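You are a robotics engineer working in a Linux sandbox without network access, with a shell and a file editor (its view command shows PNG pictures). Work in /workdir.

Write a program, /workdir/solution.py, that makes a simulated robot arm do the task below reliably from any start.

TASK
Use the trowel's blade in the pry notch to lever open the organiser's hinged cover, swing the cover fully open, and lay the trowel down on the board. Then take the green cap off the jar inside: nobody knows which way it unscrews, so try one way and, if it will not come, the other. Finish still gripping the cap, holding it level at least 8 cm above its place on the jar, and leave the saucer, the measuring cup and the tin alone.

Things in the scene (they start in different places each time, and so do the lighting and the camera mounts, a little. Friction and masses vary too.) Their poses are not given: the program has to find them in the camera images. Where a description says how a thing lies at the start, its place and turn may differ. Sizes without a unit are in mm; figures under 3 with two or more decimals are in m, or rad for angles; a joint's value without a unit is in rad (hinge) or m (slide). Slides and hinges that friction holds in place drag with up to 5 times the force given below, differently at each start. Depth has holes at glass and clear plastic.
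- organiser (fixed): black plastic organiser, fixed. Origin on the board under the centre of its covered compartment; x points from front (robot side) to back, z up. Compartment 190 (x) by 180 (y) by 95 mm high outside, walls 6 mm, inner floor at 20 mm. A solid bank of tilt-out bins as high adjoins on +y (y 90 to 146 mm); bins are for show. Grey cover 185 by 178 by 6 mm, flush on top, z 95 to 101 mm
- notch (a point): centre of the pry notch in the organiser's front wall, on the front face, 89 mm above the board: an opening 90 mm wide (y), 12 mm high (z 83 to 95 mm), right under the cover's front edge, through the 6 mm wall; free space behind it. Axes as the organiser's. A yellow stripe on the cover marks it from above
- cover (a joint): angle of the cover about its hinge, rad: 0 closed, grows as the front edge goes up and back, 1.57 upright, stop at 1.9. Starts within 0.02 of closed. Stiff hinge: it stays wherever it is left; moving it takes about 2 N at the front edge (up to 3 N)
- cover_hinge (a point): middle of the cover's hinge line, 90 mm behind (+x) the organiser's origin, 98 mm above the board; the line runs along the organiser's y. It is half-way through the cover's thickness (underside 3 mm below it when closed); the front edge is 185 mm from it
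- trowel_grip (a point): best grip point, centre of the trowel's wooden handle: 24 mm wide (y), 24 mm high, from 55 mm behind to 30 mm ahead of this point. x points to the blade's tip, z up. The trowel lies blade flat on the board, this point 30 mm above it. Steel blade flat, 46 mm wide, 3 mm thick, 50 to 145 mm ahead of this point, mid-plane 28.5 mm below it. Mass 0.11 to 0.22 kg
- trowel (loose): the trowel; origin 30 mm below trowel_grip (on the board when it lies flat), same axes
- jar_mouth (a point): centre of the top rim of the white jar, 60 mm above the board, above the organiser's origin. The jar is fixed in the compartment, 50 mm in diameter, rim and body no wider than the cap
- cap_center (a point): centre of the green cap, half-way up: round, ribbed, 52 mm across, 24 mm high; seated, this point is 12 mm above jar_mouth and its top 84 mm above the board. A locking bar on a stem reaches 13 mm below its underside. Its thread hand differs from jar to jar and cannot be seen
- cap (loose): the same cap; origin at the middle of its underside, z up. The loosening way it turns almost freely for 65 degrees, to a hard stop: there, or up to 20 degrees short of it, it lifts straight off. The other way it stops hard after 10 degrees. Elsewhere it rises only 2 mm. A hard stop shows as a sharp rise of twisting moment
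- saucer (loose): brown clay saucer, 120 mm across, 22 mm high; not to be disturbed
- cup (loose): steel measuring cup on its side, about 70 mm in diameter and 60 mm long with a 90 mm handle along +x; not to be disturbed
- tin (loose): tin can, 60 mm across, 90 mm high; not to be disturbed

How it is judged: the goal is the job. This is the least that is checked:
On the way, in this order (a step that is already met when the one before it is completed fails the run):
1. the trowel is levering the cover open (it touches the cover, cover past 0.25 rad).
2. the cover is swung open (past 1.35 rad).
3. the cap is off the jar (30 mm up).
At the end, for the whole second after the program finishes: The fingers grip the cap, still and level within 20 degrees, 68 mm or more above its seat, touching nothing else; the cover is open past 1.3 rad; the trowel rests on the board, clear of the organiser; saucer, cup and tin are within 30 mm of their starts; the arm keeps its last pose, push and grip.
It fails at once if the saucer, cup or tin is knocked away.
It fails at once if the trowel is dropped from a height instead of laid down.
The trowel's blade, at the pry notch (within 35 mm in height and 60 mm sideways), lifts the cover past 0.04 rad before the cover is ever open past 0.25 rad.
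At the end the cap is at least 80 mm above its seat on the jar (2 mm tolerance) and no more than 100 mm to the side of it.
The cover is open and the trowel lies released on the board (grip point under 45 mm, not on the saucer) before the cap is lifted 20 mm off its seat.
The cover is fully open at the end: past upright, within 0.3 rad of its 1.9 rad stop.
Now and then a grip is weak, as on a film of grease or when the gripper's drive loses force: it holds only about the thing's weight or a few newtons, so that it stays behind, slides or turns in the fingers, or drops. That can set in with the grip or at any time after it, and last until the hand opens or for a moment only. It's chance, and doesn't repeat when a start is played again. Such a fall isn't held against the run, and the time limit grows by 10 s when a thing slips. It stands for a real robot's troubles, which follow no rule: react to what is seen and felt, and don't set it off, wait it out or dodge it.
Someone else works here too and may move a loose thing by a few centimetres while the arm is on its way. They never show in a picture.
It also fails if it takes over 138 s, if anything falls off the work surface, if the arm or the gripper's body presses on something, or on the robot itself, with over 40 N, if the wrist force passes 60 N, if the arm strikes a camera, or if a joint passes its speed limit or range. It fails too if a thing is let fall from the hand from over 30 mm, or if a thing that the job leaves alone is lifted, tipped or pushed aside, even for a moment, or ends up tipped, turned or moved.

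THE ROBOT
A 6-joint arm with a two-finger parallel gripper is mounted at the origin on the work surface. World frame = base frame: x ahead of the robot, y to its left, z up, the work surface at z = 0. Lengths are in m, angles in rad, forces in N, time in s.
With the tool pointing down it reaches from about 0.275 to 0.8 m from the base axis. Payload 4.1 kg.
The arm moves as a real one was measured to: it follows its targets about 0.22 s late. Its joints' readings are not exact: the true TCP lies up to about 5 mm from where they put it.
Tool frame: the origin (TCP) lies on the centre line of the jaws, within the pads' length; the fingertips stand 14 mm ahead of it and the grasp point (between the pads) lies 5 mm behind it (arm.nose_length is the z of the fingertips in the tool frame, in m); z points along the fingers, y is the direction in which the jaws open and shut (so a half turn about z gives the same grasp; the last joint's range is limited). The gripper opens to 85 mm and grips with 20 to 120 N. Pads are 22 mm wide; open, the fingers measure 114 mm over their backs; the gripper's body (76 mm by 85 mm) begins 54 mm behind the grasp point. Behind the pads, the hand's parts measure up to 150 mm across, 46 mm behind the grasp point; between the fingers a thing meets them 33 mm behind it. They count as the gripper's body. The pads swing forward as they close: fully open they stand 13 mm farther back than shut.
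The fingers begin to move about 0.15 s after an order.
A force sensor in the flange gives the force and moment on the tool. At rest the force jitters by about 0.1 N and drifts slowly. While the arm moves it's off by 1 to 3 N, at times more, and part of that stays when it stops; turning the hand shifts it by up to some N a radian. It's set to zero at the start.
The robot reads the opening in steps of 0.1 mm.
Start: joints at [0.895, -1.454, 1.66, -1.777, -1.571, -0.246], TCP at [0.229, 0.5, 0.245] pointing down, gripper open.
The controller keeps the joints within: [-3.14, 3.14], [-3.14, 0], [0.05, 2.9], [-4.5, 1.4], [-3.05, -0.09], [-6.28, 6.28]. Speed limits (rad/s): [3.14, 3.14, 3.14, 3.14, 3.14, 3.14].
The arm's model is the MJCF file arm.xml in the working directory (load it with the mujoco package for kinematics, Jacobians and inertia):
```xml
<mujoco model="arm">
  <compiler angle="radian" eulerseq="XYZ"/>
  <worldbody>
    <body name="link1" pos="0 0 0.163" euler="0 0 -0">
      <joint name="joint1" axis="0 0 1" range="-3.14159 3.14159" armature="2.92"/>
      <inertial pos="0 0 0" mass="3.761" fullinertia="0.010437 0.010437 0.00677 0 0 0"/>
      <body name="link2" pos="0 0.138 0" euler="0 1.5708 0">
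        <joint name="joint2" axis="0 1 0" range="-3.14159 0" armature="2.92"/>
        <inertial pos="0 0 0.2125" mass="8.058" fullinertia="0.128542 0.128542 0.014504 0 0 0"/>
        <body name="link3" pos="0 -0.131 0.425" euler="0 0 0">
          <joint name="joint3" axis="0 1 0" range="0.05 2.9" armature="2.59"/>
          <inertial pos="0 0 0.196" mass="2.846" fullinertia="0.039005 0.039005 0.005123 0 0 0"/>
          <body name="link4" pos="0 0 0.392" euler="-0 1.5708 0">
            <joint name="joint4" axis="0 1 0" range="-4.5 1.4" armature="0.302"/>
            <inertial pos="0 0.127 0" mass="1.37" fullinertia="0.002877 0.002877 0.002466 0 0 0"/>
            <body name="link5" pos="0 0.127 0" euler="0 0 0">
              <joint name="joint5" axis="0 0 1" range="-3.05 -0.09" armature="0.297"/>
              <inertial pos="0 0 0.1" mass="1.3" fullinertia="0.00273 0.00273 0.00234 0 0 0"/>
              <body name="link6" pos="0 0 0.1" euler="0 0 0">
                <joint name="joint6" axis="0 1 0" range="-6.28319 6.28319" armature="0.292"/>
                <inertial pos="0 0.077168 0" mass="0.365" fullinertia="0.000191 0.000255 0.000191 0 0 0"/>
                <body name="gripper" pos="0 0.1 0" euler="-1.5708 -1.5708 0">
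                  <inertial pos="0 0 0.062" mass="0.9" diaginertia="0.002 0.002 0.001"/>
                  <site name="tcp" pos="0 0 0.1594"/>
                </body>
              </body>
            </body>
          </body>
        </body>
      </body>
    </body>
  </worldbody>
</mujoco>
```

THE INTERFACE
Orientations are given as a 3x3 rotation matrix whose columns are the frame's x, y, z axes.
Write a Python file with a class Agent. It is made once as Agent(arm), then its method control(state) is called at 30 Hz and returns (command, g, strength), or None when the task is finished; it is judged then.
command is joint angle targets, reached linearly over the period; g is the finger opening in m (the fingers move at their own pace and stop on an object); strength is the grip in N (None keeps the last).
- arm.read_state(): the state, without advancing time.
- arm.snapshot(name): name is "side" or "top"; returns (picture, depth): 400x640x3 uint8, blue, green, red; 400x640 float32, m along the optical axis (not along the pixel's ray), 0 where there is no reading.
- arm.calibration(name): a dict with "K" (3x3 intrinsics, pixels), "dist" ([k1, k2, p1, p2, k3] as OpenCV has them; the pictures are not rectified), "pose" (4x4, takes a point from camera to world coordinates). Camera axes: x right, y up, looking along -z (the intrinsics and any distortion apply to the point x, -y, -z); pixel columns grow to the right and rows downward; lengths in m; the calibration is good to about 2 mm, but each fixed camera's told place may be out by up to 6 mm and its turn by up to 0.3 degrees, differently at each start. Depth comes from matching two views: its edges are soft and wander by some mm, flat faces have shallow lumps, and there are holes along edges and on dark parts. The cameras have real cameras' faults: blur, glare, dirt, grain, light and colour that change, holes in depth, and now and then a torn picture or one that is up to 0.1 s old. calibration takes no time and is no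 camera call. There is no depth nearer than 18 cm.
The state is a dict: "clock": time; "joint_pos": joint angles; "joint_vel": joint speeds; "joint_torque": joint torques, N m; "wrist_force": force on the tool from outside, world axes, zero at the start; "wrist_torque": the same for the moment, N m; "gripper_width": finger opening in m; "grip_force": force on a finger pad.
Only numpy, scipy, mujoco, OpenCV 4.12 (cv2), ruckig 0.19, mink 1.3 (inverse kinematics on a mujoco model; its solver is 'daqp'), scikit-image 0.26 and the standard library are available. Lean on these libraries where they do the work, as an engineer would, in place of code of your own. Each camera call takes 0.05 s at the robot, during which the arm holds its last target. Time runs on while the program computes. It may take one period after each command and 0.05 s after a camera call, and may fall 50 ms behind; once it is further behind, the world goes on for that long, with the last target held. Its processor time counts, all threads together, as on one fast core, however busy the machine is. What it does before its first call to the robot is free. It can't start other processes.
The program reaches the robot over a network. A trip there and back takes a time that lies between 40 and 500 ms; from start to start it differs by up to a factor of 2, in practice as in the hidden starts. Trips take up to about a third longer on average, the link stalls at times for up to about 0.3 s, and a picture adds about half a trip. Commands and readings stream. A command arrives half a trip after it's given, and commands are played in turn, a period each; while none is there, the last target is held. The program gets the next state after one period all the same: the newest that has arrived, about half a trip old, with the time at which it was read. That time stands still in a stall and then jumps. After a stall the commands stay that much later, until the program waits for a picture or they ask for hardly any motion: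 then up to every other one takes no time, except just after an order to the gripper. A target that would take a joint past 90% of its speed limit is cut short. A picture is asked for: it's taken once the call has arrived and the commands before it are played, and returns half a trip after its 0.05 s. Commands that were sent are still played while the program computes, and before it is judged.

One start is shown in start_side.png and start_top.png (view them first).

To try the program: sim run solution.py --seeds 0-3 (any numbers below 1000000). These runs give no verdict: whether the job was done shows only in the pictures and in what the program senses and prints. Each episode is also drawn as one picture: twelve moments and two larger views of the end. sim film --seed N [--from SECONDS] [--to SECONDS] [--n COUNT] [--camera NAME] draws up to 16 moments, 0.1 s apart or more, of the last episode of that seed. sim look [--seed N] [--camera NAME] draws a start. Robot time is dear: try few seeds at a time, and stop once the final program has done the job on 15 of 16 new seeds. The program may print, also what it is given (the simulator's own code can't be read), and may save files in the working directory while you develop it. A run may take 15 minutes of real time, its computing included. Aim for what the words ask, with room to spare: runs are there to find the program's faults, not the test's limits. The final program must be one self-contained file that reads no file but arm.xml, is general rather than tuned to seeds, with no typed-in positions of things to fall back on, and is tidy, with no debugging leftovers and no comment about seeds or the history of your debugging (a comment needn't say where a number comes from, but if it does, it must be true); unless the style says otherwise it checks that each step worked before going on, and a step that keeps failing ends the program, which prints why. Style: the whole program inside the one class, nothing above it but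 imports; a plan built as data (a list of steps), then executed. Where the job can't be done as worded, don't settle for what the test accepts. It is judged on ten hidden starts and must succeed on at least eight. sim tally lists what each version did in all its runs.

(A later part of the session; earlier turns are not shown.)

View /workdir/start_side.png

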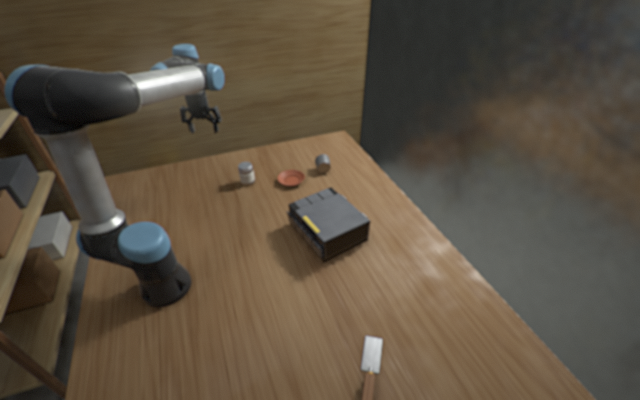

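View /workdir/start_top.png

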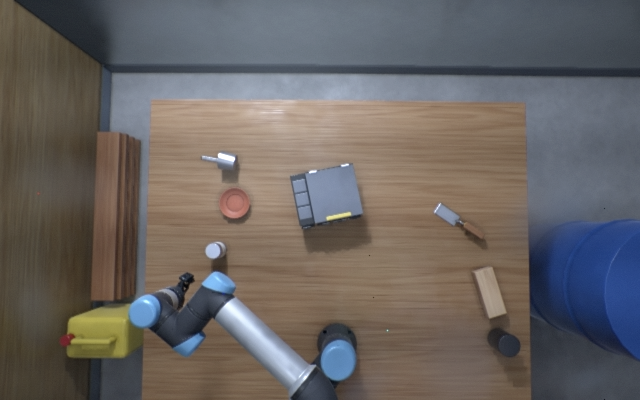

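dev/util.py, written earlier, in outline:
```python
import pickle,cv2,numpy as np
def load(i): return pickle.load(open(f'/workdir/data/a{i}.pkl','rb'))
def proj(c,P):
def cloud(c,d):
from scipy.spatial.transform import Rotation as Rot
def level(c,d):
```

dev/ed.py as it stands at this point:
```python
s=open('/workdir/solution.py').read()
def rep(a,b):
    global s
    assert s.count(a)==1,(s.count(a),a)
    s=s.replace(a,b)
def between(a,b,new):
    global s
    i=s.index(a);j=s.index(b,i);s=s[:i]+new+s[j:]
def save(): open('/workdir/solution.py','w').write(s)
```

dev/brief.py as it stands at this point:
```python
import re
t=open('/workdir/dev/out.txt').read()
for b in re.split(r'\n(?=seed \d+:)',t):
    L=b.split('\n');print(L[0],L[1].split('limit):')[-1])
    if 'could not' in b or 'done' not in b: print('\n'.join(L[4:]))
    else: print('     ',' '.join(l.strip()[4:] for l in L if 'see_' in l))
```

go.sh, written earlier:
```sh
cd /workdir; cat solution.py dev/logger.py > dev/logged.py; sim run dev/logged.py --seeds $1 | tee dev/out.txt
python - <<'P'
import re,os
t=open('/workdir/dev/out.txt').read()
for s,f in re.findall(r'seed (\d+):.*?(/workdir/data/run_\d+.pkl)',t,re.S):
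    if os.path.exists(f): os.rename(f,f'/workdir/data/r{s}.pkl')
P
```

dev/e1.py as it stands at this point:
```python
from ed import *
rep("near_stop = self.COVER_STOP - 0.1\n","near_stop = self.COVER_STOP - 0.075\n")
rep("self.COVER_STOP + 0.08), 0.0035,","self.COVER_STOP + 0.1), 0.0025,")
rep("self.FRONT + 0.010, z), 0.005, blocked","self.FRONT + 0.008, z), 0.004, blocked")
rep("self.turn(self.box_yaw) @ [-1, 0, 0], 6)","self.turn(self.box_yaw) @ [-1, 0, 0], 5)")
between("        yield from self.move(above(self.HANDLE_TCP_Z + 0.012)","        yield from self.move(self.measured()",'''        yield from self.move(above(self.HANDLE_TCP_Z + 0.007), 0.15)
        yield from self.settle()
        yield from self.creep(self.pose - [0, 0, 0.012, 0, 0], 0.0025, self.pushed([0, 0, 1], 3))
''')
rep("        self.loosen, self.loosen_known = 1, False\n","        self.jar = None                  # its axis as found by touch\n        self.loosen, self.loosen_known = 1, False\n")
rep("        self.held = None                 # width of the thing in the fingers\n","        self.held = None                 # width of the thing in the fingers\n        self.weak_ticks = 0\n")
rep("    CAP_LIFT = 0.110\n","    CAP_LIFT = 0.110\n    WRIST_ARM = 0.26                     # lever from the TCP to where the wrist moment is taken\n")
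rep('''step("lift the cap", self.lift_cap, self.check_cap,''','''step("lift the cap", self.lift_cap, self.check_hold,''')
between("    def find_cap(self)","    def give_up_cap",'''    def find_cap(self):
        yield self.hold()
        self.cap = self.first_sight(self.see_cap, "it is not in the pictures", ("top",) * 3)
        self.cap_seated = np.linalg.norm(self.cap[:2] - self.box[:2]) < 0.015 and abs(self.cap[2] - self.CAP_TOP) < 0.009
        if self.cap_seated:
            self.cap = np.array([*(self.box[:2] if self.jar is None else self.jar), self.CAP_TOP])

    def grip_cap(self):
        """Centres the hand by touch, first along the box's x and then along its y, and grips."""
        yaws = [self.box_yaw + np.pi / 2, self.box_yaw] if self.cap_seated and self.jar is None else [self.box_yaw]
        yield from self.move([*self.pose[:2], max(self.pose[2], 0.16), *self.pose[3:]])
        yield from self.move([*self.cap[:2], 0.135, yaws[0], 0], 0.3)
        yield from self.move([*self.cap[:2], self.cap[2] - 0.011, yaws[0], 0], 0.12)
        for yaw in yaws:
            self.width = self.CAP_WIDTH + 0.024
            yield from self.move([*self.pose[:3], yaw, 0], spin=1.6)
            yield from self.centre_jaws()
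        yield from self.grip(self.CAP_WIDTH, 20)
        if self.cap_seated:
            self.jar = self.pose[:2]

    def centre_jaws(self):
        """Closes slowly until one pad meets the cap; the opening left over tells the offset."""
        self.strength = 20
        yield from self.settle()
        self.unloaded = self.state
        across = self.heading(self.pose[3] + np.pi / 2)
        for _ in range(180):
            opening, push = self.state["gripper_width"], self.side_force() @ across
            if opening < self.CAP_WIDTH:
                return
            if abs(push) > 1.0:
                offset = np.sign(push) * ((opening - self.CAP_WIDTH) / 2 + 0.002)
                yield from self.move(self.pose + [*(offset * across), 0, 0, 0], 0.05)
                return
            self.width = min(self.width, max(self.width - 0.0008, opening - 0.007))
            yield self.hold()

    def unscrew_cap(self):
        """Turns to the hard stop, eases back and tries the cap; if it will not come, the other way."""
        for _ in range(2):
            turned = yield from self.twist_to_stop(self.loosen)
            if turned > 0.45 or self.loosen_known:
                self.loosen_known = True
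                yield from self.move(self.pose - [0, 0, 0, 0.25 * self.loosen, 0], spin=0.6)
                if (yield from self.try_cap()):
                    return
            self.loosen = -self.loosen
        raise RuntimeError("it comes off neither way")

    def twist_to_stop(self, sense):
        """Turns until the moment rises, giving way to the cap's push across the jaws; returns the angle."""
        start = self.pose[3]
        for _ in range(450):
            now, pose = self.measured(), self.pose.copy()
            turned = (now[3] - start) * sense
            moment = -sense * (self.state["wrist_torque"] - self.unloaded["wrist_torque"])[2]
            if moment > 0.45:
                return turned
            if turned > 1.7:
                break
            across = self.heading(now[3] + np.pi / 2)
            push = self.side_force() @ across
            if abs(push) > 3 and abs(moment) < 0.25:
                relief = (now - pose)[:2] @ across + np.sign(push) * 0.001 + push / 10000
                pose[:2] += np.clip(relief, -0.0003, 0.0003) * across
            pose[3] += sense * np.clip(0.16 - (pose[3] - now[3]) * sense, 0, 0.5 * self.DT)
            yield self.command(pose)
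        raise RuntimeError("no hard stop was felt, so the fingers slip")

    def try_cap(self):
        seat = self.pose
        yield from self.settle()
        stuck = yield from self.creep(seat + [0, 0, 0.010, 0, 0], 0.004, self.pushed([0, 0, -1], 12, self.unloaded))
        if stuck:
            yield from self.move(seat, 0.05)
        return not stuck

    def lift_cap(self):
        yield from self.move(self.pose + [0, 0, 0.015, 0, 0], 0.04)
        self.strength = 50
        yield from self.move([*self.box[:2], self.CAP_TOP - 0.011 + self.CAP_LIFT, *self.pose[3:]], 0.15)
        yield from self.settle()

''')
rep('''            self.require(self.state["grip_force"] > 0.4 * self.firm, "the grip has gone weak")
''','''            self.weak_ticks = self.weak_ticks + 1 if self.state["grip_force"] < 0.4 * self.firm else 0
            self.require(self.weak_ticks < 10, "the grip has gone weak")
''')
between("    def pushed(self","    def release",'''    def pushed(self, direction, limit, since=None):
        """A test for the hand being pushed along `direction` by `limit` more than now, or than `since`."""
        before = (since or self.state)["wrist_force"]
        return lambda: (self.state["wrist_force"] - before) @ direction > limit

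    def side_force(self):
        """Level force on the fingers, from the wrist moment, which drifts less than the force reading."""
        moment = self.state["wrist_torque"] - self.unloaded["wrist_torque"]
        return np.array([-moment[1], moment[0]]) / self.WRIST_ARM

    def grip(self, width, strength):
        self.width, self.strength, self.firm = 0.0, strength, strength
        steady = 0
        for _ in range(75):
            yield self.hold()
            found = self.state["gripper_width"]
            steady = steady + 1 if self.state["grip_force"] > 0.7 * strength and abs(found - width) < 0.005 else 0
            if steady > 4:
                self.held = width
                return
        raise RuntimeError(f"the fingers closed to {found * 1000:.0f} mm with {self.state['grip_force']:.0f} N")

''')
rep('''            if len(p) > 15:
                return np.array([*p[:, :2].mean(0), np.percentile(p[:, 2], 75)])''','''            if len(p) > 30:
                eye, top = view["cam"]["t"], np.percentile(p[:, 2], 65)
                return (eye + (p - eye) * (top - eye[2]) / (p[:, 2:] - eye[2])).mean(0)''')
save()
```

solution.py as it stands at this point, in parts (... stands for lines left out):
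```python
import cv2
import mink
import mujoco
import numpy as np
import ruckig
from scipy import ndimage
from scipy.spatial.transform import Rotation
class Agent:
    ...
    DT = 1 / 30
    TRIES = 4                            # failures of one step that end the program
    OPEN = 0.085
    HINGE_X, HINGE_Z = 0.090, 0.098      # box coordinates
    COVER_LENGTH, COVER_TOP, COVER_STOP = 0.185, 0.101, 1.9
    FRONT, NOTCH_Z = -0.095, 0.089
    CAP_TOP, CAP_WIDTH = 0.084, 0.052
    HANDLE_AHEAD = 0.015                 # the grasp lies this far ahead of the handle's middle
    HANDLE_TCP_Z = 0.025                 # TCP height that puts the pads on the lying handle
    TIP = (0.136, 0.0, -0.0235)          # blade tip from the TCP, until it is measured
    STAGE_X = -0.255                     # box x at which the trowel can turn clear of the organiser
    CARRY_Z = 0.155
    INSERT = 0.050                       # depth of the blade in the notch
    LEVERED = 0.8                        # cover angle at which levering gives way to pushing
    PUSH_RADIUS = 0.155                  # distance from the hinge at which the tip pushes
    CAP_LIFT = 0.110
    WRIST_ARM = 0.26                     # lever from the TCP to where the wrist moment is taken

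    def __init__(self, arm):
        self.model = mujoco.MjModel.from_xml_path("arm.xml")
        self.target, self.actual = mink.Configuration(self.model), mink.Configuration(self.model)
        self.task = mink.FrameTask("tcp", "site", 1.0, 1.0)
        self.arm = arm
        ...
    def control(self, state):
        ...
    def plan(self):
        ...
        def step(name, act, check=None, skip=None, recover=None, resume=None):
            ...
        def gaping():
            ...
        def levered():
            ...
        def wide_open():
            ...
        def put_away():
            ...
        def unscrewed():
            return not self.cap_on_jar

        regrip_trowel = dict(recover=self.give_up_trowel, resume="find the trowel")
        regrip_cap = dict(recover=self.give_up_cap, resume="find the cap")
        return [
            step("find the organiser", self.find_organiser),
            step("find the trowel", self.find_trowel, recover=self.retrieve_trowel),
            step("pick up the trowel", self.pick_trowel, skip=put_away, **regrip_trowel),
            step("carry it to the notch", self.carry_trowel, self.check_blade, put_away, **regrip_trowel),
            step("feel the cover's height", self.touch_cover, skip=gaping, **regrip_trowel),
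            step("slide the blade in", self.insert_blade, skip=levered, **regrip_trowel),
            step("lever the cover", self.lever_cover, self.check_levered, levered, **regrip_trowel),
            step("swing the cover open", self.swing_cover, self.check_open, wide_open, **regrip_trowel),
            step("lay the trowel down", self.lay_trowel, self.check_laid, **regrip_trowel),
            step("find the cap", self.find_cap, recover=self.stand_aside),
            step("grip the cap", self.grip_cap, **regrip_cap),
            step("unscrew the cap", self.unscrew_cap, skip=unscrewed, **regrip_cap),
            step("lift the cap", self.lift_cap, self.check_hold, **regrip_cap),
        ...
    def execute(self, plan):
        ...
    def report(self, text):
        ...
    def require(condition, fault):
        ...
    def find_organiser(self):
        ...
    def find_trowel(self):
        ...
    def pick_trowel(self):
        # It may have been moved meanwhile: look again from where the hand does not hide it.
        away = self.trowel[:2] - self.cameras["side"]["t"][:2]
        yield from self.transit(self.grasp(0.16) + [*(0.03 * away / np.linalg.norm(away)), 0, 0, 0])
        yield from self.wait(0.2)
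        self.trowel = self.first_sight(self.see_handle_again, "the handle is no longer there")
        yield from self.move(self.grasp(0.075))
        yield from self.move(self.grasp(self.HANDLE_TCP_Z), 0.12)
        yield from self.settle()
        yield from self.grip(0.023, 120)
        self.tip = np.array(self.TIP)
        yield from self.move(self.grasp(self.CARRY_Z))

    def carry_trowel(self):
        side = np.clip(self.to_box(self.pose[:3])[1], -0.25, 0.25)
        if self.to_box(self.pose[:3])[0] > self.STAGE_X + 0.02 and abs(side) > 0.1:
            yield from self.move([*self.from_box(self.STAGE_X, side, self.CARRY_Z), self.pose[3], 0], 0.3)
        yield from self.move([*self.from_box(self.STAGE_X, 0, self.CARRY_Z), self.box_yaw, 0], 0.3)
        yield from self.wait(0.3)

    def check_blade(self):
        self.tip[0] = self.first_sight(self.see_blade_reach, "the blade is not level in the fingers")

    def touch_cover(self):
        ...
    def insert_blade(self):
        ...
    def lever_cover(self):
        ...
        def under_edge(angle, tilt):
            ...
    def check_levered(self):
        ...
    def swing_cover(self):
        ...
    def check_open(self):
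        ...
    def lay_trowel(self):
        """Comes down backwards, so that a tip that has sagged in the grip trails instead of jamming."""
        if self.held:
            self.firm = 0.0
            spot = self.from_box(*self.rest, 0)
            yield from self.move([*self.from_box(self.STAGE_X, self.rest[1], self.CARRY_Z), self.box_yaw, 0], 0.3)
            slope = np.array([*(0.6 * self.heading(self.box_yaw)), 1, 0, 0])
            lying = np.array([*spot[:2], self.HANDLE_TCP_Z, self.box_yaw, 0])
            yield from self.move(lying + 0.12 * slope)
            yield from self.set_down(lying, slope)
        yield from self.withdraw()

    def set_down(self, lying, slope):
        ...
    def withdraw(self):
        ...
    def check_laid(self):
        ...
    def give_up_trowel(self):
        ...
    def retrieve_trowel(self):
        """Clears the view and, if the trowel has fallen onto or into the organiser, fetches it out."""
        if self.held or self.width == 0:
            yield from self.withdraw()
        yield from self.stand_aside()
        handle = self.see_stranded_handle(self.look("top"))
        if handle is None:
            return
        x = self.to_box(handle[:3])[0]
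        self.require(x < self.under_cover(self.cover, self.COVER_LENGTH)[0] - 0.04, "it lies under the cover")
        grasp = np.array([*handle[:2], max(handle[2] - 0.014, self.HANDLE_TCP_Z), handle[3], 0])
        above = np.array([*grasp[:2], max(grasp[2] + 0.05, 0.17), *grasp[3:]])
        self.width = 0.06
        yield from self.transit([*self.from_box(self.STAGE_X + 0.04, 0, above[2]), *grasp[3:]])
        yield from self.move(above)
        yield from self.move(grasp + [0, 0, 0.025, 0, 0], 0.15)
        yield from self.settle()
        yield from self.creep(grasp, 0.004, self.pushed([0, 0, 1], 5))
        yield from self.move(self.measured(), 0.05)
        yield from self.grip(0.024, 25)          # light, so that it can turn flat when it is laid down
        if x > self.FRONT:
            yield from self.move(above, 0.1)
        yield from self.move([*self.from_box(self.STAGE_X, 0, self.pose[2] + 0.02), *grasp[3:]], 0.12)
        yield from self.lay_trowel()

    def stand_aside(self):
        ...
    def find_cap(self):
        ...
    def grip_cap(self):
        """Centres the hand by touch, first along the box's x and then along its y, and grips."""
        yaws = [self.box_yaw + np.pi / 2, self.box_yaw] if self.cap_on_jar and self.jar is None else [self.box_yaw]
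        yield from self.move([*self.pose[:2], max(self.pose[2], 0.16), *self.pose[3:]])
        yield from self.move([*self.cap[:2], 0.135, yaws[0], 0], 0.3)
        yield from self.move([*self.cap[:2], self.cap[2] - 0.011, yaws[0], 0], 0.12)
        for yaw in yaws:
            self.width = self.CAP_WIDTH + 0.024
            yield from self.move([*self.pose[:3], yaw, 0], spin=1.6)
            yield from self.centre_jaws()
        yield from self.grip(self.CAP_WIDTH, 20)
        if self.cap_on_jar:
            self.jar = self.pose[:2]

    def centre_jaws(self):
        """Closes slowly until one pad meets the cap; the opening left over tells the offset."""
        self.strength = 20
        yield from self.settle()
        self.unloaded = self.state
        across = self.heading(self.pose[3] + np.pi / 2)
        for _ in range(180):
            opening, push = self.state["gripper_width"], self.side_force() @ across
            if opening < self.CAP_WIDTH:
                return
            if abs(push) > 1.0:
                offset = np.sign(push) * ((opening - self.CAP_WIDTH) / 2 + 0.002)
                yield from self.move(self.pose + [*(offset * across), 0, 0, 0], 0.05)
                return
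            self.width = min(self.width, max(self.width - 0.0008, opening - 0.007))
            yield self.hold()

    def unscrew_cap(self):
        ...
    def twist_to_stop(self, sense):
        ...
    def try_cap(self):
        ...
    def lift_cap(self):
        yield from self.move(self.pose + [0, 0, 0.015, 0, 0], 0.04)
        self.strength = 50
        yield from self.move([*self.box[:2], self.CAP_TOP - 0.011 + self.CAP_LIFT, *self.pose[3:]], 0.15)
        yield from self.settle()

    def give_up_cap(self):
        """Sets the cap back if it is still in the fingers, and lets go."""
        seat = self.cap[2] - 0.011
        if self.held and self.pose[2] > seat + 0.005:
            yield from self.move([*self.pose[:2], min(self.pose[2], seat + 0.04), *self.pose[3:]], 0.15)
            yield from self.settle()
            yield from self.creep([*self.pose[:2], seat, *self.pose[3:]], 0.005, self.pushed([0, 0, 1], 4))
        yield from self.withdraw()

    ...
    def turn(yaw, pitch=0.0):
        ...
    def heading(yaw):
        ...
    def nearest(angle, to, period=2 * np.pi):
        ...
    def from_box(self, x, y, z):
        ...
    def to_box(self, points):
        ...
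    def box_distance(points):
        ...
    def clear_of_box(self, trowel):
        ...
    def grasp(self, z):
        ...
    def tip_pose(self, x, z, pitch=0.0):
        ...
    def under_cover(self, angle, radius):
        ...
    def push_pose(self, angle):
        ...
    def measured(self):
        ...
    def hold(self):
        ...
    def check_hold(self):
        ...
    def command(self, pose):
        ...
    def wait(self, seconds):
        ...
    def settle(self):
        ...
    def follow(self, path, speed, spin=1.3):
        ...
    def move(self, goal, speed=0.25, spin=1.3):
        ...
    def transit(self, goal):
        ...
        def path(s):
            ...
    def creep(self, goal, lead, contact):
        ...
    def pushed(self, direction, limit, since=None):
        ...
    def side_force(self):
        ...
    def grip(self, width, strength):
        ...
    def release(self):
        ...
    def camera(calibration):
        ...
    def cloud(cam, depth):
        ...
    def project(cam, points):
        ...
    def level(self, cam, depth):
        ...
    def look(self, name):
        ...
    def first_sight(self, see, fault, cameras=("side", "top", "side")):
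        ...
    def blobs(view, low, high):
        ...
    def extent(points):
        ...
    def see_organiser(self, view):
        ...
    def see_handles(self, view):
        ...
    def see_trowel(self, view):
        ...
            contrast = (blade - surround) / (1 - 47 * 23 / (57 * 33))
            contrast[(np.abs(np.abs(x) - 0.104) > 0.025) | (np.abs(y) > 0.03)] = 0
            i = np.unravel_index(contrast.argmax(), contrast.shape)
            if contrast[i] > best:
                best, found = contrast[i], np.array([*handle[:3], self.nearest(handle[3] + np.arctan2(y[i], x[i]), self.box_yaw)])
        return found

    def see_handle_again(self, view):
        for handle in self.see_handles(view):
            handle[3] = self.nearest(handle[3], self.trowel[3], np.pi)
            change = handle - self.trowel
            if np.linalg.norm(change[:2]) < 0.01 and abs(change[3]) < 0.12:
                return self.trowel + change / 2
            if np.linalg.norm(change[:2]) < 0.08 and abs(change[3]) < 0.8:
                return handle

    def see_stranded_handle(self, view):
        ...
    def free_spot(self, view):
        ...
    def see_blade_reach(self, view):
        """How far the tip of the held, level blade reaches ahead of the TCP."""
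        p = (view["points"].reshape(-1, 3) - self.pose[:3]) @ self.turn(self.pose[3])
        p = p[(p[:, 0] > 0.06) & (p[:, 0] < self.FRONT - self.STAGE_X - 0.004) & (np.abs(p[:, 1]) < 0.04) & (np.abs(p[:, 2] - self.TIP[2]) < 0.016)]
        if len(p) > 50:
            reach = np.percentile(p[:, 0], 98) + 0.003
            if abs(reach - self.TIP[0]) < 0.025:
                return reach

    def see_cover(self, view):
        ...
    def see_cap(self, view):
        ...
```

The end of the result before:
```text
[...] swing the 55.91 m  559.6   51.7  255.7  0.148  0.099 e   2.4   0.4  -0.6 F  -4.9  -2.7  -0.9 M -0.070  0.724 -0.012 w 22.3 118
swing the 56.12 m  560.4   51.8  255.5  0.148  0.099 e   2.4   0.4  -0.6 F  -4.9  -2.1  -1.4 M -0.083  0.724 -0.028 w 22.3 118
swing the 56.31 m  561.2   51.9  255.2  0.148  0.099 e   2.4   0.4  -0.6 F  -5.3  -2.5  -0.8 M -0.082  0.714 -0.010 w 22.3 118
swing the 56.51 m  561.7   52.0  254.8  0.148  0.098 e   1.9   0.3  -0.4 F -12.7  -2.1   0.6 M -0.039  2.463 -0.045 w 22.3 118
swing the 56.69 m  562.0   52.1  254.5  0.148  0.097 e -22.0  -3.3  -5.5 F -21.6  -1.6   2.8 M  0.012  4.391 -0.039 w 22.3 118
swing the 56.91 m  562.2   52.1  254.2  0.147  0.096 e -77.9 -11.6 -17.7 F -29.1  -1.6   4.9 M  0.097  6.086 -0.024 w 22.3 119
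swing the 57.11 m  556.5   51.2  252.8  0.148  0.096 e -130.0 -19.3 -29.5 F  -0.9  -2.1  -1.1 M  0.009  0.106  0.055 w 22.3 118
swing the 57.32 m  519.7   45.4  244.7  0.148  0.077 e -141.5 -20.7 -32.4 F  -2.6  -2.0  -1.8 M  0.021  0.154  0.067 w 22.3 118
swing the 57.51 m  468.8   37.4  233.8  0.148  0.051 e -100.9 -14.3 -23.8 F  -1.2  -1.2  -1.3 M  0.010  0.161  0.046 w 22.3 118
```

```bash
cd /workdir; cat > dev/stop.py <<'E'
from util import *
import sys,time;sys.path.insert(0,'/workdir')
from solution import Agent
np.set_printoptions(suppress=True,precision=4)
class A:
    def __init__(s,c):s.c=c
    def calibration(s,n):return s.c[n]
    def snapshot(s,n):return s.shot
    def read_state(s):return None
for i in sys.argv[1:]:
    cal,rows,shots=run(i);arm=A(cal);a=Agent(arm);b=[];reach=None
    for k,(n,ph,st,sh) in enumerate(shots):
        arm.shot=sh;v=a.look(n)
        if k<2: b.append(a.see_organiser(v));a.box=np.array([*np.mean(b,0)[:2],0]);a.box_yaw=np.mean(b,0)[2]
        if ph.startswith('carry'): a.pose=np.array([*a.from_box(a.STAGE_X,0,a.CARRY_Z),a.box_yaw,0]);reach=a.see_blade_reach(v)
    sw=[r for r in rows if r[0].startswith('swing')]
    ax=a.heading(a.box_yaw);f=np.array([r[1]['wrist_force'][:2]@ax for r in sw]);k=f.argmin()
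    base=np.median(f[max(0,k-45):k-20]);j=k
    while f[j]<base-3:j-=1
    x=a.to_box(sw[j][3][:3])[0]
    lv=np.array([r[1]['wrist_force'][2] for r in rows if r[0].startswith('lever')])
    true=(a.under_cover(1.9,.155)[0]-x-.0235*np.sin(.1))/np.cos(.1)
    print(i,'seen',reach and round(reach,4),'by stop',round(true,4),'drag',round(np.median(lv[:10])-np.percentile(lv,15),1),round(f[k]-base))
E
python dev/stop.py 3 5 6 7 8 9 10 11
```

```text
3 seen 0.1413 by stop 0.1358 drag 5.1 -25
5 seen 0.1341 by stop 0.1351 drag 8.2 -22
6 seen 0.1293 by stop 0.1293 drag 4.7 -24
7 seen 0.141 by stop 0.1357 drag 6.4 -23
8 seen 0.1517 by stop 0.1394 drag 4.2 -21
9 seen 0.1417 by stop 0.1435 drag 3.2 -24
10 seen 0.1308 by stop 0.1309 drag 2.8 -22
11 seen 0.1308 by stop 0.1324 drag 4.9 -24
```

```bash
cd /workdir; cat > dev/e7.py <<'E'
from ed import *
rep('''        self.tip[0] = self.first_sight(self.see_blade_reach, "the blade is not level in the fingers")
''','''        reach = self.first_sight(self.see_blade_reach, "the blade is not where it should be in the fingers")
        self.tip[0] = (reach + self.TIP[0]) / 2      # the picture and the planned grip are about equally exact
''')
rep("reach = np.percentile(p[:, 0], 98) + 0.003","reach = np.percentile(p[:, 0], 98) + 0.002")
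rep("abs(reach - self.TIP[0]) < 0.025","abs(reach - self.TIP[0]) < 0.02")
rep('''        self.trowel = self.first_sight(self.see_handle_again, "the handle is no longer there")
''','''        self.confirm_trowel()
''')
rep('''    def carry_trowel(self''','''    def confirm_trowel(self):
        """Looks until two sightings in a row agree, as a picture may be torn."""
        for _ in range(4):
            seen = self.first_sight(self.see_handle_again, "the handle is no longer there")
            change = seen - self.trowel
            if np.linalg.norm(change[:2]) < 0.012 and abs(change[3]) < 0.15:
                self.trowel = seen - change / 2
                return
            self.trowel = seen
        raise RuntimeError("the pictures disagree on where it is")

    def carry_trowel(self''')
rep('''            if np.linalg.norm(change[:2]) < 0.01 and abs(change[3]) < 0.12:
                return self.trowel + change / 2
''','')
rep('''    def see_handle_again(self, view):
''','''    def see_handle_again(self, view):
        """The handle that lies about where the trowel was last seen."""
''')
between('''        """Centres the hand by touch''',"        for yaw in yaws:",'''        """Centres the hand by touch, the first time along both of the box's axes, and grips."""
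        yaws = [self.box_yaw + np.pi / 2, self.box_yaw] if self.jar is None else [self.box_yaw]
        if not self.cap_on_jar:                  # fallen beside the jar: the jaws must straddle the gap lengthwise
            yaws = [self.nearest(np.arctan2(*(self.cap - self.box)[1::-1]), self.box_yaw, np.pi)]
        grasp = np.array([*self.cap[:2], self.cap[2] - self.CAP_GRIP, yaws[0], 0])
        yield from self.move([*grasp[:2], 0.135, *grasp[3:]], 0.3)
        if self.cap_on_jar:
            yield from self.move(grasp, 0.12)
        else:
            self.width = self.CAP_WIDTH + 0.016
            yield from self.move([*grasp[:2], 0.11, *grasp[3:]], 0.12)
            yield from self.settle()
            yield from self.creep(grasp, 0.004, self.pushed([0, 0, 1], 5))
            yield from self.move(self.measured(), 0.05)
''')
rep('''            self.width = self.CAP_WIDTH + 0.024
''','''            self.width = self.CAP_WIDTH + (0.024 if self.cap_on_jar else 0.016)
''')
rep("    CAP_LIFT = 0.110\n","    CAP_GRIP = 0.011                     # the TCP is this far below the top of the gripped cap\n    CAP_LIFT = 0.110\n")
rep("            if opening < self.CAP_WIDTH:\n",'            if opening < self.CAP_WIDTH or self.state["grip_force"] > 15:\n')
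rep('''        yield from self.move([*self.box[:2], self.CAP_TOP - 0.011 + self.CAP_LIFT, *self.pose[3:]], 0.15)
        yield from self.settle()
''','''        yield from self.move([*self.pose[:2], self.CAP_TOP - self.CAP_GRIP + self.CAP_LIFT, *self.pose[3:]], 0.15)
        yield from self.settle()

    def check_cap(self):
        """The fingers say that it is held; the side camera, if it sees it, that it has not slid down."""
        top = self.see_cap(self.look("side"))
        self.check_hold()
        self.require(top is None or top[2] > self.CAP_TOP + self.CAP_LIFT - 0.022, "it has slid down in the fingers")
''')
rep("self.lift_cap, self.check_hold,","self.lift_cap, self.check_cap,")
between("        seat = self.cap[2] - 0.011","        yield from self.withdraw()",'''        seat = np.array([*self.pose[:2], self.cap[2] - self.CAP_GRIP, *self.pose[3:]])
        if self.held and self.pose[2] > seat[2] + 0.005:
            for height in (0.05, 0.025):
                if self.pose[2] > seat[2] + height:
                    yield from self.move(seat + [0, 0, height, 0, 0], 0.15)
                yield from self.settle()
            yield from self.creep(seat, 0.005, self.pushed([0, 0, 1], 4))
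''')
save()
E
cd dev; python e7.py; cd ..; cat >> dev/logger.py <<'E'
    def check_cap(s):
        o = s.see_cap
        def w(v):
            r = o(v); print('        see_final', r if r is None else np.round(r - [*s.pose[:2], s.pose[2]+0.011], 4)); return r
        s.see_cap = w
        try: super().check_cap()
        finally: del s.see_cap
E
bash dev/go.sh 100-103 >/dev/null; python dev/brief.py; sed -n 1,420p solution.py
```

```text
seed 100: ran (73.95 s, 0.06 s of it while the program computed)  {'wrist_N': 25.14, 'joint_speed': 0.64}
      handle_again [ 0.4319 -0.1995  0.0428 -0.6701] blade_reach 0.1381 cover 0.7713 cover 1.9054 trowel [ 0.3649 -0.274   0.0429 -0.1295] cap [ 0.6416 -0.1056  0.0833] final [-0.01   -0.0091 -0.0017]
seed 101: ran (70.9 s, 0.06 s of it while the program computed)  {'wrist_N': 23.92, 'joint_speed': 0.58}
      handle_again [ 0.4749 -0.4555  0.0436 -0.3708] blade_reach 0.1406 cover 0.7637 cover 1.908 trowel [ 0.3879 -0.3747  0.0435  0.0613] cap [ 0.608  -0.1372  0.0822] final [-0.0023 -0.0182  0.003 ]
seed 102: ran (85.22 s, 0.06 s of it while the program computed)  {'wrist_N': 29.88, 'joint_speed': 0.51}; upsets: ['trowel was moved 26 mm at 5.3 s']
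      handle_again [ 0.5772 -0.2629  0.043  -2.3258] handle_again [ 0.5761 -0.264   0.0444 -2.3685] blade_reach 0.1306 cover 0.7728 cover 1.9024 trowel [ 0.2684 -0.2928  0.0415 -0.088 ] cap [ 0.5275 -0.0876  0.0827] final [ 0.0012 -0.0153 -0.0005]
seed 103: ran (77.58 s, 0.06 s of it while the program computed)  {'wrist_N': 25.38, 'joint_speed': 0.55}; upsets: ['trowel was moved 18 mm at 5.1 s']
      handle_again [ 0.5304 -0.45    0.0448 -2.7827] handle_again [ 0.531  -0.4505  0.0435 -2.8061] blade_reach 0.1303 cover 0.7796 cover 1.9166 trowel [ 0.402  -0.4035  0.0437  0.2652] cap [ 0.5975 -0.1419  0.0802] final [-0.0087 -0.0058 -0.0007]
import cv2
import mink
import mujoco
import numpy as np
import ruckig
from scipy import ndimage
from scipy.spatial.transform import Rotation


class Agent:
    """Pries the organiser open with the trowel, lays the trowel down and takes the cap off the jar.

    A pose is [x, y, z, yaw, pitch] of the TCP: at pitch 0 the tool points down, and a positive
    pitch raises a held trowel's tip. "Box" coordinates are the organiser's. Actions are
    generators that yield one command per period and raise RuntimeError when they go wrong.
    """

    DT = 1 / 30
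    TRIES = 4                            # failures of one step that end the program
    OPEN = 0.085
    HINGE_X, HINGE_Z = 0.090, 0.098      # box coordinates
    COVER_LENGTH, COVER_TOP, COVER_STOP = 0.185, 0.101, 1.9
    FRONT, NOTCH_Z = -0.095, 0.089
    CAP_TOP, CAP_WIDTH = 0.084, 0.052
    HANDLE_AHEAD = 0.015                 # the grasp lies this far ahead of the handle's middle
    HANDLE_TCP_Z = 0.025                 # TCP height that puts the pads on the lying handle
    TIP = (0.136, 0.0, -0.0235)          # blade tip from the TCP, until it is measured
    STAGE_X = -0.255                     # box x at which the trowel can turn clear of the organiser
    CARRY_Z = 0.155
    INSERT = 0.050                       # depth of the blade in the notch
    LEVERED = 0.8                        # cover angle at which levering gives way to pushing
    PUSH_RADIUS = 0.155                  # distance from the hinge at which the tip pushes
    CAP_GRIP = 0.011                     # the TCP is this far below the top of the gripped cap
    CAP_LIFT = 0.110
    WRIST_ARM = 0.26                     # lever from the TCP to where the wrist moment is taken

    def __init__(self, arm):
        self.model = mujoco.MjModel.from_xml_path("arm.xml")
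        self.target, self.actual = mink.Configuration(self.model), mink.Configuration(self.model)
        self.task = mink.FrameTask("tcp", "site", 1.0, 1.0)
        self.arm = arm
        self.cameras = {name: self.camera(arm.calibration(name)) for name in ("top", "side")}
        self.pose = np.zeros(5)
        self.width, self.strength = self.OPEN, 40.0
        self.held = None                 # width of the thing in the fingers
        self.firm = 0.0                  # grip force below which the grip counts as weak
        self.weak_ticks = 0
        self.cover = 0.0
        self.jar = None                  # its axis as found by touch
        self.loosen = 1                  # the sense of turn believed to loosen the cap
        self.cap_turned = self.cap_tried = False
        self.runner = self.execute(self.plan())

    def control(self, state):
        self.state = state
        return next(self.runner, None)

    # ------------------------------------------------------------------ the plan

    def plan(self):
        """Each step: an action, its check, when it can be skipped, and how to go on if it fails."""
        def step(name, act, check=None, skip=None, recover=None, resume=None):
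            return dict(name=name, act=act, check=check, skip=skip, recover=recover, resume=resume or name)

        def gaping():
            return self.cover > 0.15

        def levered():
            return self.cover > self.LEVERED - 0.2

        def wide_open():
            return self.cover > self.COVER_STOP - 0.12

        def put_away():
            return wide_open() and self.clear_of_box(self.trowel)

        def unscrewed():
            return not self.cap_on_jar

        regrip_trowel = dict(recover=self.give_up_trowel, resume="find the trowel")
        regrip_cap = dict(recover=self.give_up_cap, resume="find the cap")
        return [
            step("find the organiser", self.find_organiser),
            step("find the trowel", self.find_trowel, recover=self.retrieve_trowel),
            step("pick up the trowel", self.pick_trowel, skip=put_away, **regrip_trowel),
            step("carry it to the notch", self.carry_trowel, self.check_blade, put_away, **regrip_trowel),
            step("feel the cover's height", self.touch_cover, skip=gaping, **regrip_trowel),
            step("slide the blade in", self.insert_blade, skip=levered, **regrip_trowel),
            step("lever the cover", self.lever_cover, self.check_levered, levered, **regrip_trowel),
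            step("swing the cover open", self.swing_cover, self.check_open, wide_open, **regrip_trowel),
            step("lay the trowel down", self.lay_trowel, self.check_laid, **regrip_trowel),
            step("find the cap", self.find_cap, recover=self.stand_aside),
            step("grip the cap", self.grip_cap, **regrip_cap),
            step("unscrew the cap", self.unscrew_cap, skip=unscrewed, **regrip_cap),
            step("lift the cap", self.lift_cap, self.check_cap, **regrip_cap),
        ]

    def execute(self, plan):
        self.target.update(self.state["joint_pos"])
        self.pose = self.measured()
        names = [step["name"] for step in plan]
        failures = dict.fromkeys(names, 0)
        index, failed = 0, None
        while index < len(plan):
            step = failed or plan[index]
            try:
                if failed:
                    if failed["recover"]:
                        yield from failed["recover"]()
                    index, failed = names.index(failed["resume"]), None
                    continue
                if not (step["skip"] and step["skip"]()):
                    self.report(step["name"])
                    yield from step["act"]()
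                    if step["check"]:
                        step["check"]()
                index += 1
            except RuntimeError as fault:
                self.report(f"could not {step['name']}: {fault}")
                failed, self.firm = step, 0.0
                failures[step["name"]] += 1
                if failures[step["name"]] >= self.TRIES:
                    self.report("giving up, as this step keeps failing")
                    return
        self.report("done")

    def report(self, text):
        print(f"{self.state['clock']:5.1f} s  {text}")

    @staticmethod
    def require(condition, fault):
        if not condition:
            raise RuntimeError(fault)

    # ------------------------------------------------------------------ steps: trowel and cover

    def find_organiser(self):
        yield self.hold()
        fits = []
        for name in ("top", "side") * 2:
            fit = self.see_organiser(self.look(name))
            if fit is None:
                continue
            for other in fits:
                if np.linalg.norm(fit[:2] - other[:2]) < 0.015 and abs(fit[2] - other[2]) < 0.06:
                    x, y, self.box_yaw = (fit + other) / 2
                    self.box = np.array([x, y, 0.0])
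                    return
            fits.append(fit)
        raise RuntimeError("no two pictures agree on it")

    def find_trowel(self):
        yield self.hold()
        for name in ("top", "side"):
            view = self.look(name)
            self.trowel = self.see_trowel(view)
            if self.trowel is not None:
                self.rest = self.free_spot(view)
                return
        raise RuntimeError("it is not in the pictures")

    def pick_trowel(self):
        # It may have been moved meanwhile: look again from where the hand does not hide it.
        away = self.trowel[:2] - self.cameras["side"]["t"][:2]
        yield from self.transit(self.grasp(0.16) + [*(0.03 * away / np.linalg.norm(away)), 0, 0, 0])
        yield from self.wait(0.2)
        self.confirm_trowel()
        yield from self.move(self.grasp(0.075))
        yield from self.move(self.grasp(self.HANDLE_TCP_Z), 0.12)
        yield from self.settle()
        yield from self.grip(0.023, 120)
        self.tip = np.array(self.TIP)
        yield from self.move(self.grasp(self.CARRY_Z))

    def confirm_trowel(self):
        """Looks until two sightings in a row agree, as a picture may be torn."""
        for _ in range(4):
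            seen = self.first_sight(self.see_handle_again, "the handle is no longer there")
            change = seen - self.trowel
            if np.linalg.norm(change[:2]) < 0.012 and abs(change[3]) < 0.15:
                self.trowel = seen - change / 2
                return
            self.trowel = seen
        raise RuntimeError("the pictures disagree on where it is")

    def carry_trowel(self):
        side = np.clip(self.to_box(self.pose[:3])[1], -0.25, 0.25)
        if self.to_box(self.pose[:3])[0] > self.STAGE_X + 0.02 and abs(side) > 0.1:
            yield from self.move([*self.from_box(self.STAGE_X, side, self.CARRY_Z), self.pose[3], 0], 0.3)
        yield from self.move([*self.from_box(self.STAGE_X, 0, self.CARRY_Z), self.box_yaw, 0], 0.3)
        yield from self.wait(0.3)

    def check_blade(self):
        reach = self.first_sight(self.see_blade_reach, "the blade is not where it should be in the fingers")
        self.tip[0] = (reach + self.TIP[0]) / 2      # the picture and the planned grip are about equally exact

    def touch_cover(self):
        """Lowers the tip onto the cover, which gives the height of the notch for this grip."""
        x = self.FRONT + 0.015
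        top = self.COVER_TOP + 0.0015 + self.cover * (self.HINGE_X - x)
        yield from self.move(self.tip_pose(x, top + 0.024), 0.15)
        yield from self.move(self.tip_pose(x, top + 0.013), 0.1)
        yield from self.settle()
        touched = yield from self.creep(self.tip_pose(x, top - 0.012), 0.003, self.pushed([0, 0, 1], 2.5))
        self.require(touched, "the blade met nothing")
        self.tip[2] = top - 0.001 - self.measured()[2]
        yield from self.move(self.tip_pose(x, top + 0.008), 0.1)

    def insert_blade(self):
        z = self.NOTCH_Z + min(self.cover, 0.3) * 0.07
        outside = self.tip_pose(self.FRONT - 0.012, z)
        yield from self.move([*outside[:2], *self.pose[2:]], 0.15)
        yield from self.move(outside, 0.15)
        yield from self.settle()
        blocked = self.pushed(self.turn(self.box_yaw) @ [-1, 0, 0], 5)
        self.require(not (yield from self.creep(self.tip_pose(self.FRONT + 0.008, z), 0.004, blocked)),
                     "the blade hit the wall")
        yield from self.move(self.tip_pose(self.FRONT + self.INSERT, z), 0.05)

    def lever_cover(self):
        """The blade tilts with the cover and bears on its front edge, near the fingers, where the
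        load of a stiff hinge cannot turn the handle in the grip."""
        def under_edge(angle, tilt):
            x, z = self.under_cover(angle, self.COVER_LENGTH)
            return self.tip_pose(x + self.INSERT * np.cos(tilt), z - self.INSERT * np.sin(tilt), -tilt)

        start = max(self.cover - 0.03, 0.0) + 0.03
        yield from self.move(under_edge(start, start), 0.03)
        yield from self.follow(lambda s: under_edge(start + s * (self.LEVERED - start),
                                                    start + s * (self.LEVERED + 0.1 - start)), 0.1)
        yield from self.move(self.push_pose(self.LEVERED - 0.1), 0.25)

    def check_levered(self):
        self.cover = self.first_sight(self.see_cover, "the cover is hidden")
        self.require(self.cover > self.LEVERED - 0.2, f"it only rose to {self.cover:.2f} rad")

    def swing_cover(self):
        near_stop = self.COVER_STOP - 0.075
        start = min(self.cover, near_stop) - 0.1
        yield from self.move(self.push_pose(start))
        yield from self.follow(lambda s: self.push_pose(start + s * (near_stop - start)), 0.1)
        yield from self.settle()
        yield from self.creep(self.push_pose(self.COVER_STOP + 0.1), 0.0025,
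                              self.pushed(self.turn(self.box_yaw) @ [-1, 0, 0], 5))
        yield from self.move([*self.from_box(self.STAGE_X + 0.05, 0, 0.21), self.box_yaw, 0], 0.3)

    def check_open(self):
        self.cover = self.first_sight(self.see_cover, "the cover is hidden")
        self.require(self.cover > self.COVER_STOP - 0.12, f"it only went to {self.cover:.2f} rad")

    def lay_trowel(self):
        """Comes down backwards, so that a tip that has sagged in the grip trails instead of jamming."""
        if self.held:
            self.firm = 0.0
            spot = self.from_box(*self.rest, 0)
            yield from self.move([*self.from_box(self.STAGE_X, self.rest[1], self.CARRY_Z), self.box_yaw, 0], 0.3)
            slope = np.array([*(0.6 * self.heading(self.box_yaw)), 1, 0, 0])
            lying = np.array([*spot[:2], self.HANDLE_TCP_Z, self.box_yaw, 0])
            yield from self.move(lying + 0.12 * slope)
            yield from self.set_down(lying, slope)
        yield from self.withdraw()

    def set_down(self, lying, slope):
        for height in (0.04, 0.007):             # the pause shows a loss before the fingers could land on it
            yield from self.move(lying + height * slope, 0.2)
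            yield from self.settle()
        yield from self.creep(self.pose - [0, 0, 0.012, 0, 0], 0.0025, self.pushed([0, 0, 1], 3))
        yield from self.move(self.measured(), 0.05)
        yield from self.release()

    def withdraw(self):
        """Lets go, rises and waits in front of the organiser, where both cameras see past the hand."""
        yield from self.release()
        yield from self.transit([*self.from_box(self.STAGE_X + 0.04, 0, 0.19), self.box_yaw, 0])

    def check_laid(self):
        self.trowel = self.first_sight(self.see_trowel, "it is not lying on the board")
        self.require(self.clear_of_box(self.trowel), "it lies against the organiser")

    def give_up_trowel(self):
        """Backs out along the blade, puts the trowel down if it is still held and sees how the cover stands."""
        x, y, z = self.to_box(self.pose[:3])
        if self.held and np.linalg.norm(self.pose[:2] - self.grasp(0)[:2]) < 0.005:
            yield from self.settle()
            yield from self.set_down(self.grasp(self.HANDLE_TCP_Z), np.array([0, 0, 1, 0, 0]))
        elif self.width == 0 and x > self.STAGE_X + 0.005 and z > 0.1:
            if abs(y) < 0.01:
                back = self.turn(*self.pose[3:]) @ [-min(0.07, x - self.STAGE_X), 0, 0]
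                yield from self.move(self.pose + [*back, 0, 0], 0.15)
            clear = self.from_box(self.STAGE_X, np.clip(y, -0.25, 0.25), np.clip(z, self.CARRY_Z, 0.23))
            yield from self.move([*clear, self.pose[3], 0])
        yield from self.lay_trowel()
        self.cover = self.first_sight(self.see_cover, "the cover is hidden")

    def retrieve_trowel(self):
        """Clears the view and, if the trowel has fallen onto or into the organiser, fetches it out."""
        if self.held or self.width == 0:
            yield from self.withdraw()
        yield from self.stand_aside()
        handle = self.see_stranded_handle(self.look("top"))
        if handle is None:
            return
        x = self.to_box(handle[:3])[0]
        self.require(x < self.under_cover(self.cover, self.COVER_LENGTH)[0] - 0.04, "it lies under the cover")
        grasp = np.array([*handle[:2], max(handle[2] - 0.014, self.HANDLE_TCP_Z), handle[3], 0])
        above = np.array([*grasp[:2], max(grasp[2] + 0.05, 0.17), *grasp[3:]])
        self.width = 0.06
        yield from self.transit([*self.from_box(self.STAGE_X + 0.04, 0, above[2]), *grasp[3:]])
        yield from self.move(above)
        yield from self.move(grasp + [0, 0, 0.025, 0, 0], 0.15)
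        yield from self.settle()
        yield from self.creep(grasp, 0.004, self.pushed([0, 0, 1], 5))
        yield from self.move(self.measured(), 0.05)
        yield from self.grip(0.024, 25)          # light, so that it can turn flat when it is laid down
        if x > self.FRONT:
            yield from self.move(above, 0.1)
        yield from self.move([*self.from_box(self.STAGE_X, 0, self.pose[2] + 0.02), *grasp[3:]], 0.12)
        yield from self.lay_trowel()

    def stand_aside(self):
        bearing = np.arctan2(self.box[1], self.box[0]) + 0.8
        yield from self.transit([*(0.35 * self.heading(bearing)), 0.25, self.box_yaw, 0])
        yield from self.wait(0.3)

    # ------------------------------------------------------------------ steps: cap

    def find_cap(self):
        yield self.hold()
        self.cap = self.first_sight(self.see_cap, "it is not in the pictures", ("top", "top", "side"))
        self.cap_on_jar = np.linalg.norm(self.cap[:2] - self.box[:2]) < 0.022 and self.cap[2] > self.CAP_TOP - 0.02
        if self.cap_on_jar:
            self.cap = np.array([*(self.box[:2] if self.jar is None else self.jar), self.CAP_TOP])

    def grip_cap(self):
        """Centres the hand by touch, the first time along both of the box's axes, and grips."""
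        yaws = [self.box_yaw + np.pi / 2, self.box_yaw] if self.jar is None else [self.box_yaw]
        if not self.cap_on_jar:                  # fallen beside the jar: the jaws must straddle the gap lengthwise
            yaws = [self.nearest(np.arctan2(*(self.cap - self.box)[1::-1]), self.box_yaw, np.pi)]
        grasp = np.array([*self.cap[:2], self.cap[2] - self.CAP_GRIP, yaws[0], 0])
        yield from self.move([*grasp[:2], 0.135, *grasp[3:]], 0.3)
        if self.cap_on_jar:
            yield from self.move(grasp, 0.12)
        else:
            self.width = self.CAP_WIDTH + 0.016
            yield from self.move([*grasp[:2], 0.11, *grasp[3:]], 0.12)
            yield from self.settle()
            yield from self.creep(grasp, 0.004, self.pushed([0, 0, 1], 5))
            yield from self.move(self.measured(), 0.05)
        for yaw in yaws:
            self.width = self.CAP_WIDTH + (0.024 if self.cap_on_jar else 0.016)
            yield from self.move([*self.pose[:3], yaw, 0], spin=1.6)
            yield from self.centre_jaws()
        yield from self.grip(self.CAP_WIDTH, 20)
        if self.cap_on_jar:
            self.jar = self.pose[:2]

    def centre_jaws(self):
        """Closes slowly until one pad meets the cap; the opening left over tells the offset."""
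        self.strength = 20
        yield from self.settle()
        self.unloaded = self.state
        across = self.heading(self.pose[3] + np.pi / 2)
        for _ in range(180):
            opening, push = self.state["gripper_width"], self.side_force() @ across
            if opening < self.CAP_WIDTH or self.state["grip_force"] > 15:
                return
            if abs(push) > 1.0:
                offset = np.sign(push) * ((opening - self.CAP_WIDTH) / 2 + 0.002)
                yield from self.move(self.pose + [*(offset * across), 0, 0, 0], 0.05)
                return
            self.width = min(self.width, max(self.width - 0.0008, opening - 0.007))
            yield self.hold()

    def unscrew_cap(self):
        """Turns to the hard stop, eases back and tries the cap; if it will not come, the other way."""
        if self.cap_tried and (yield from self.try_cap()):
            return
        for _ in range(2):
            untouched, self.cap_turned = not self.cap_turned, True
            turned = yield from self.twist_to_stop(self.loosen)
            if turned > 0.45 or not untouched:       # an early stop on an untouched cap is the tightening one
                yield from self.move(self.pose - [0, 0, 0, 0.25 * self.loosen, 0], spin=0.6)
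                if (yield from self.try_cap()):
                    return
            self.loosen = -self.loosen
        raise RuntimeError("it comes off neither way")

    def twist_to_stop(self, sense):
        """Turns until the moment rises, giving way to the cap's push across the jaws; returns the angle."""
        start = self.pose[3]
        for _ in range(450):
            now, pose = self.measured(), self.pose.copy()
            turned = (now[3] - start) * sense
            moment = -sense * (self.state["wrist_torque"] - self.unloaded["wrist_torque"])[2]
            if moment > 0.45:
                return turned
            if turned > 1.7:
                break
            across = self.heading(now[3] + np.pi / 2)
            push = self.side_force() @ across
            if abs(push) > 3 and abs(moment) < 0.25:
                relief = (now - pose)[:2] @ across + np.sign(push) * 0.001 + push / 10000
                pose[:2] += np.clip(relief, -0.0003, 0.0003) * across
            pose[3] += sense * np.clip(0.16 - (pose[3] - now[3]) * sense, 0, 0.5 * self.DT)
            yield self.command(pose)
        raise RuntimeError("no hard stop was felt, so the fingers slip")

    def try_cap(self):
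        seat, self.cap_tried = self.pose, True
        yield from self.settle()
        stuck = yield from self.creep(seat + [0, 0, 0.010, 0, 0], 0.004, self.pushed([0, 0, -1], 12, self.unloaded))
        if stuck:
            yield from self.move(seat, 0.05)
        return not stuck

    def lift_cap(self):
        yield from self.move(self.pose + [0, 0, 0.015, 0, 0], 0.04)
        self.strength = 50
        yield from self.move([*self.pose[:2], self.CAP_TOP - self.CAP_GRIP + self.CAP_LIFT, *self.pose[3:]], 0.15)
        yield from self.settle()
```

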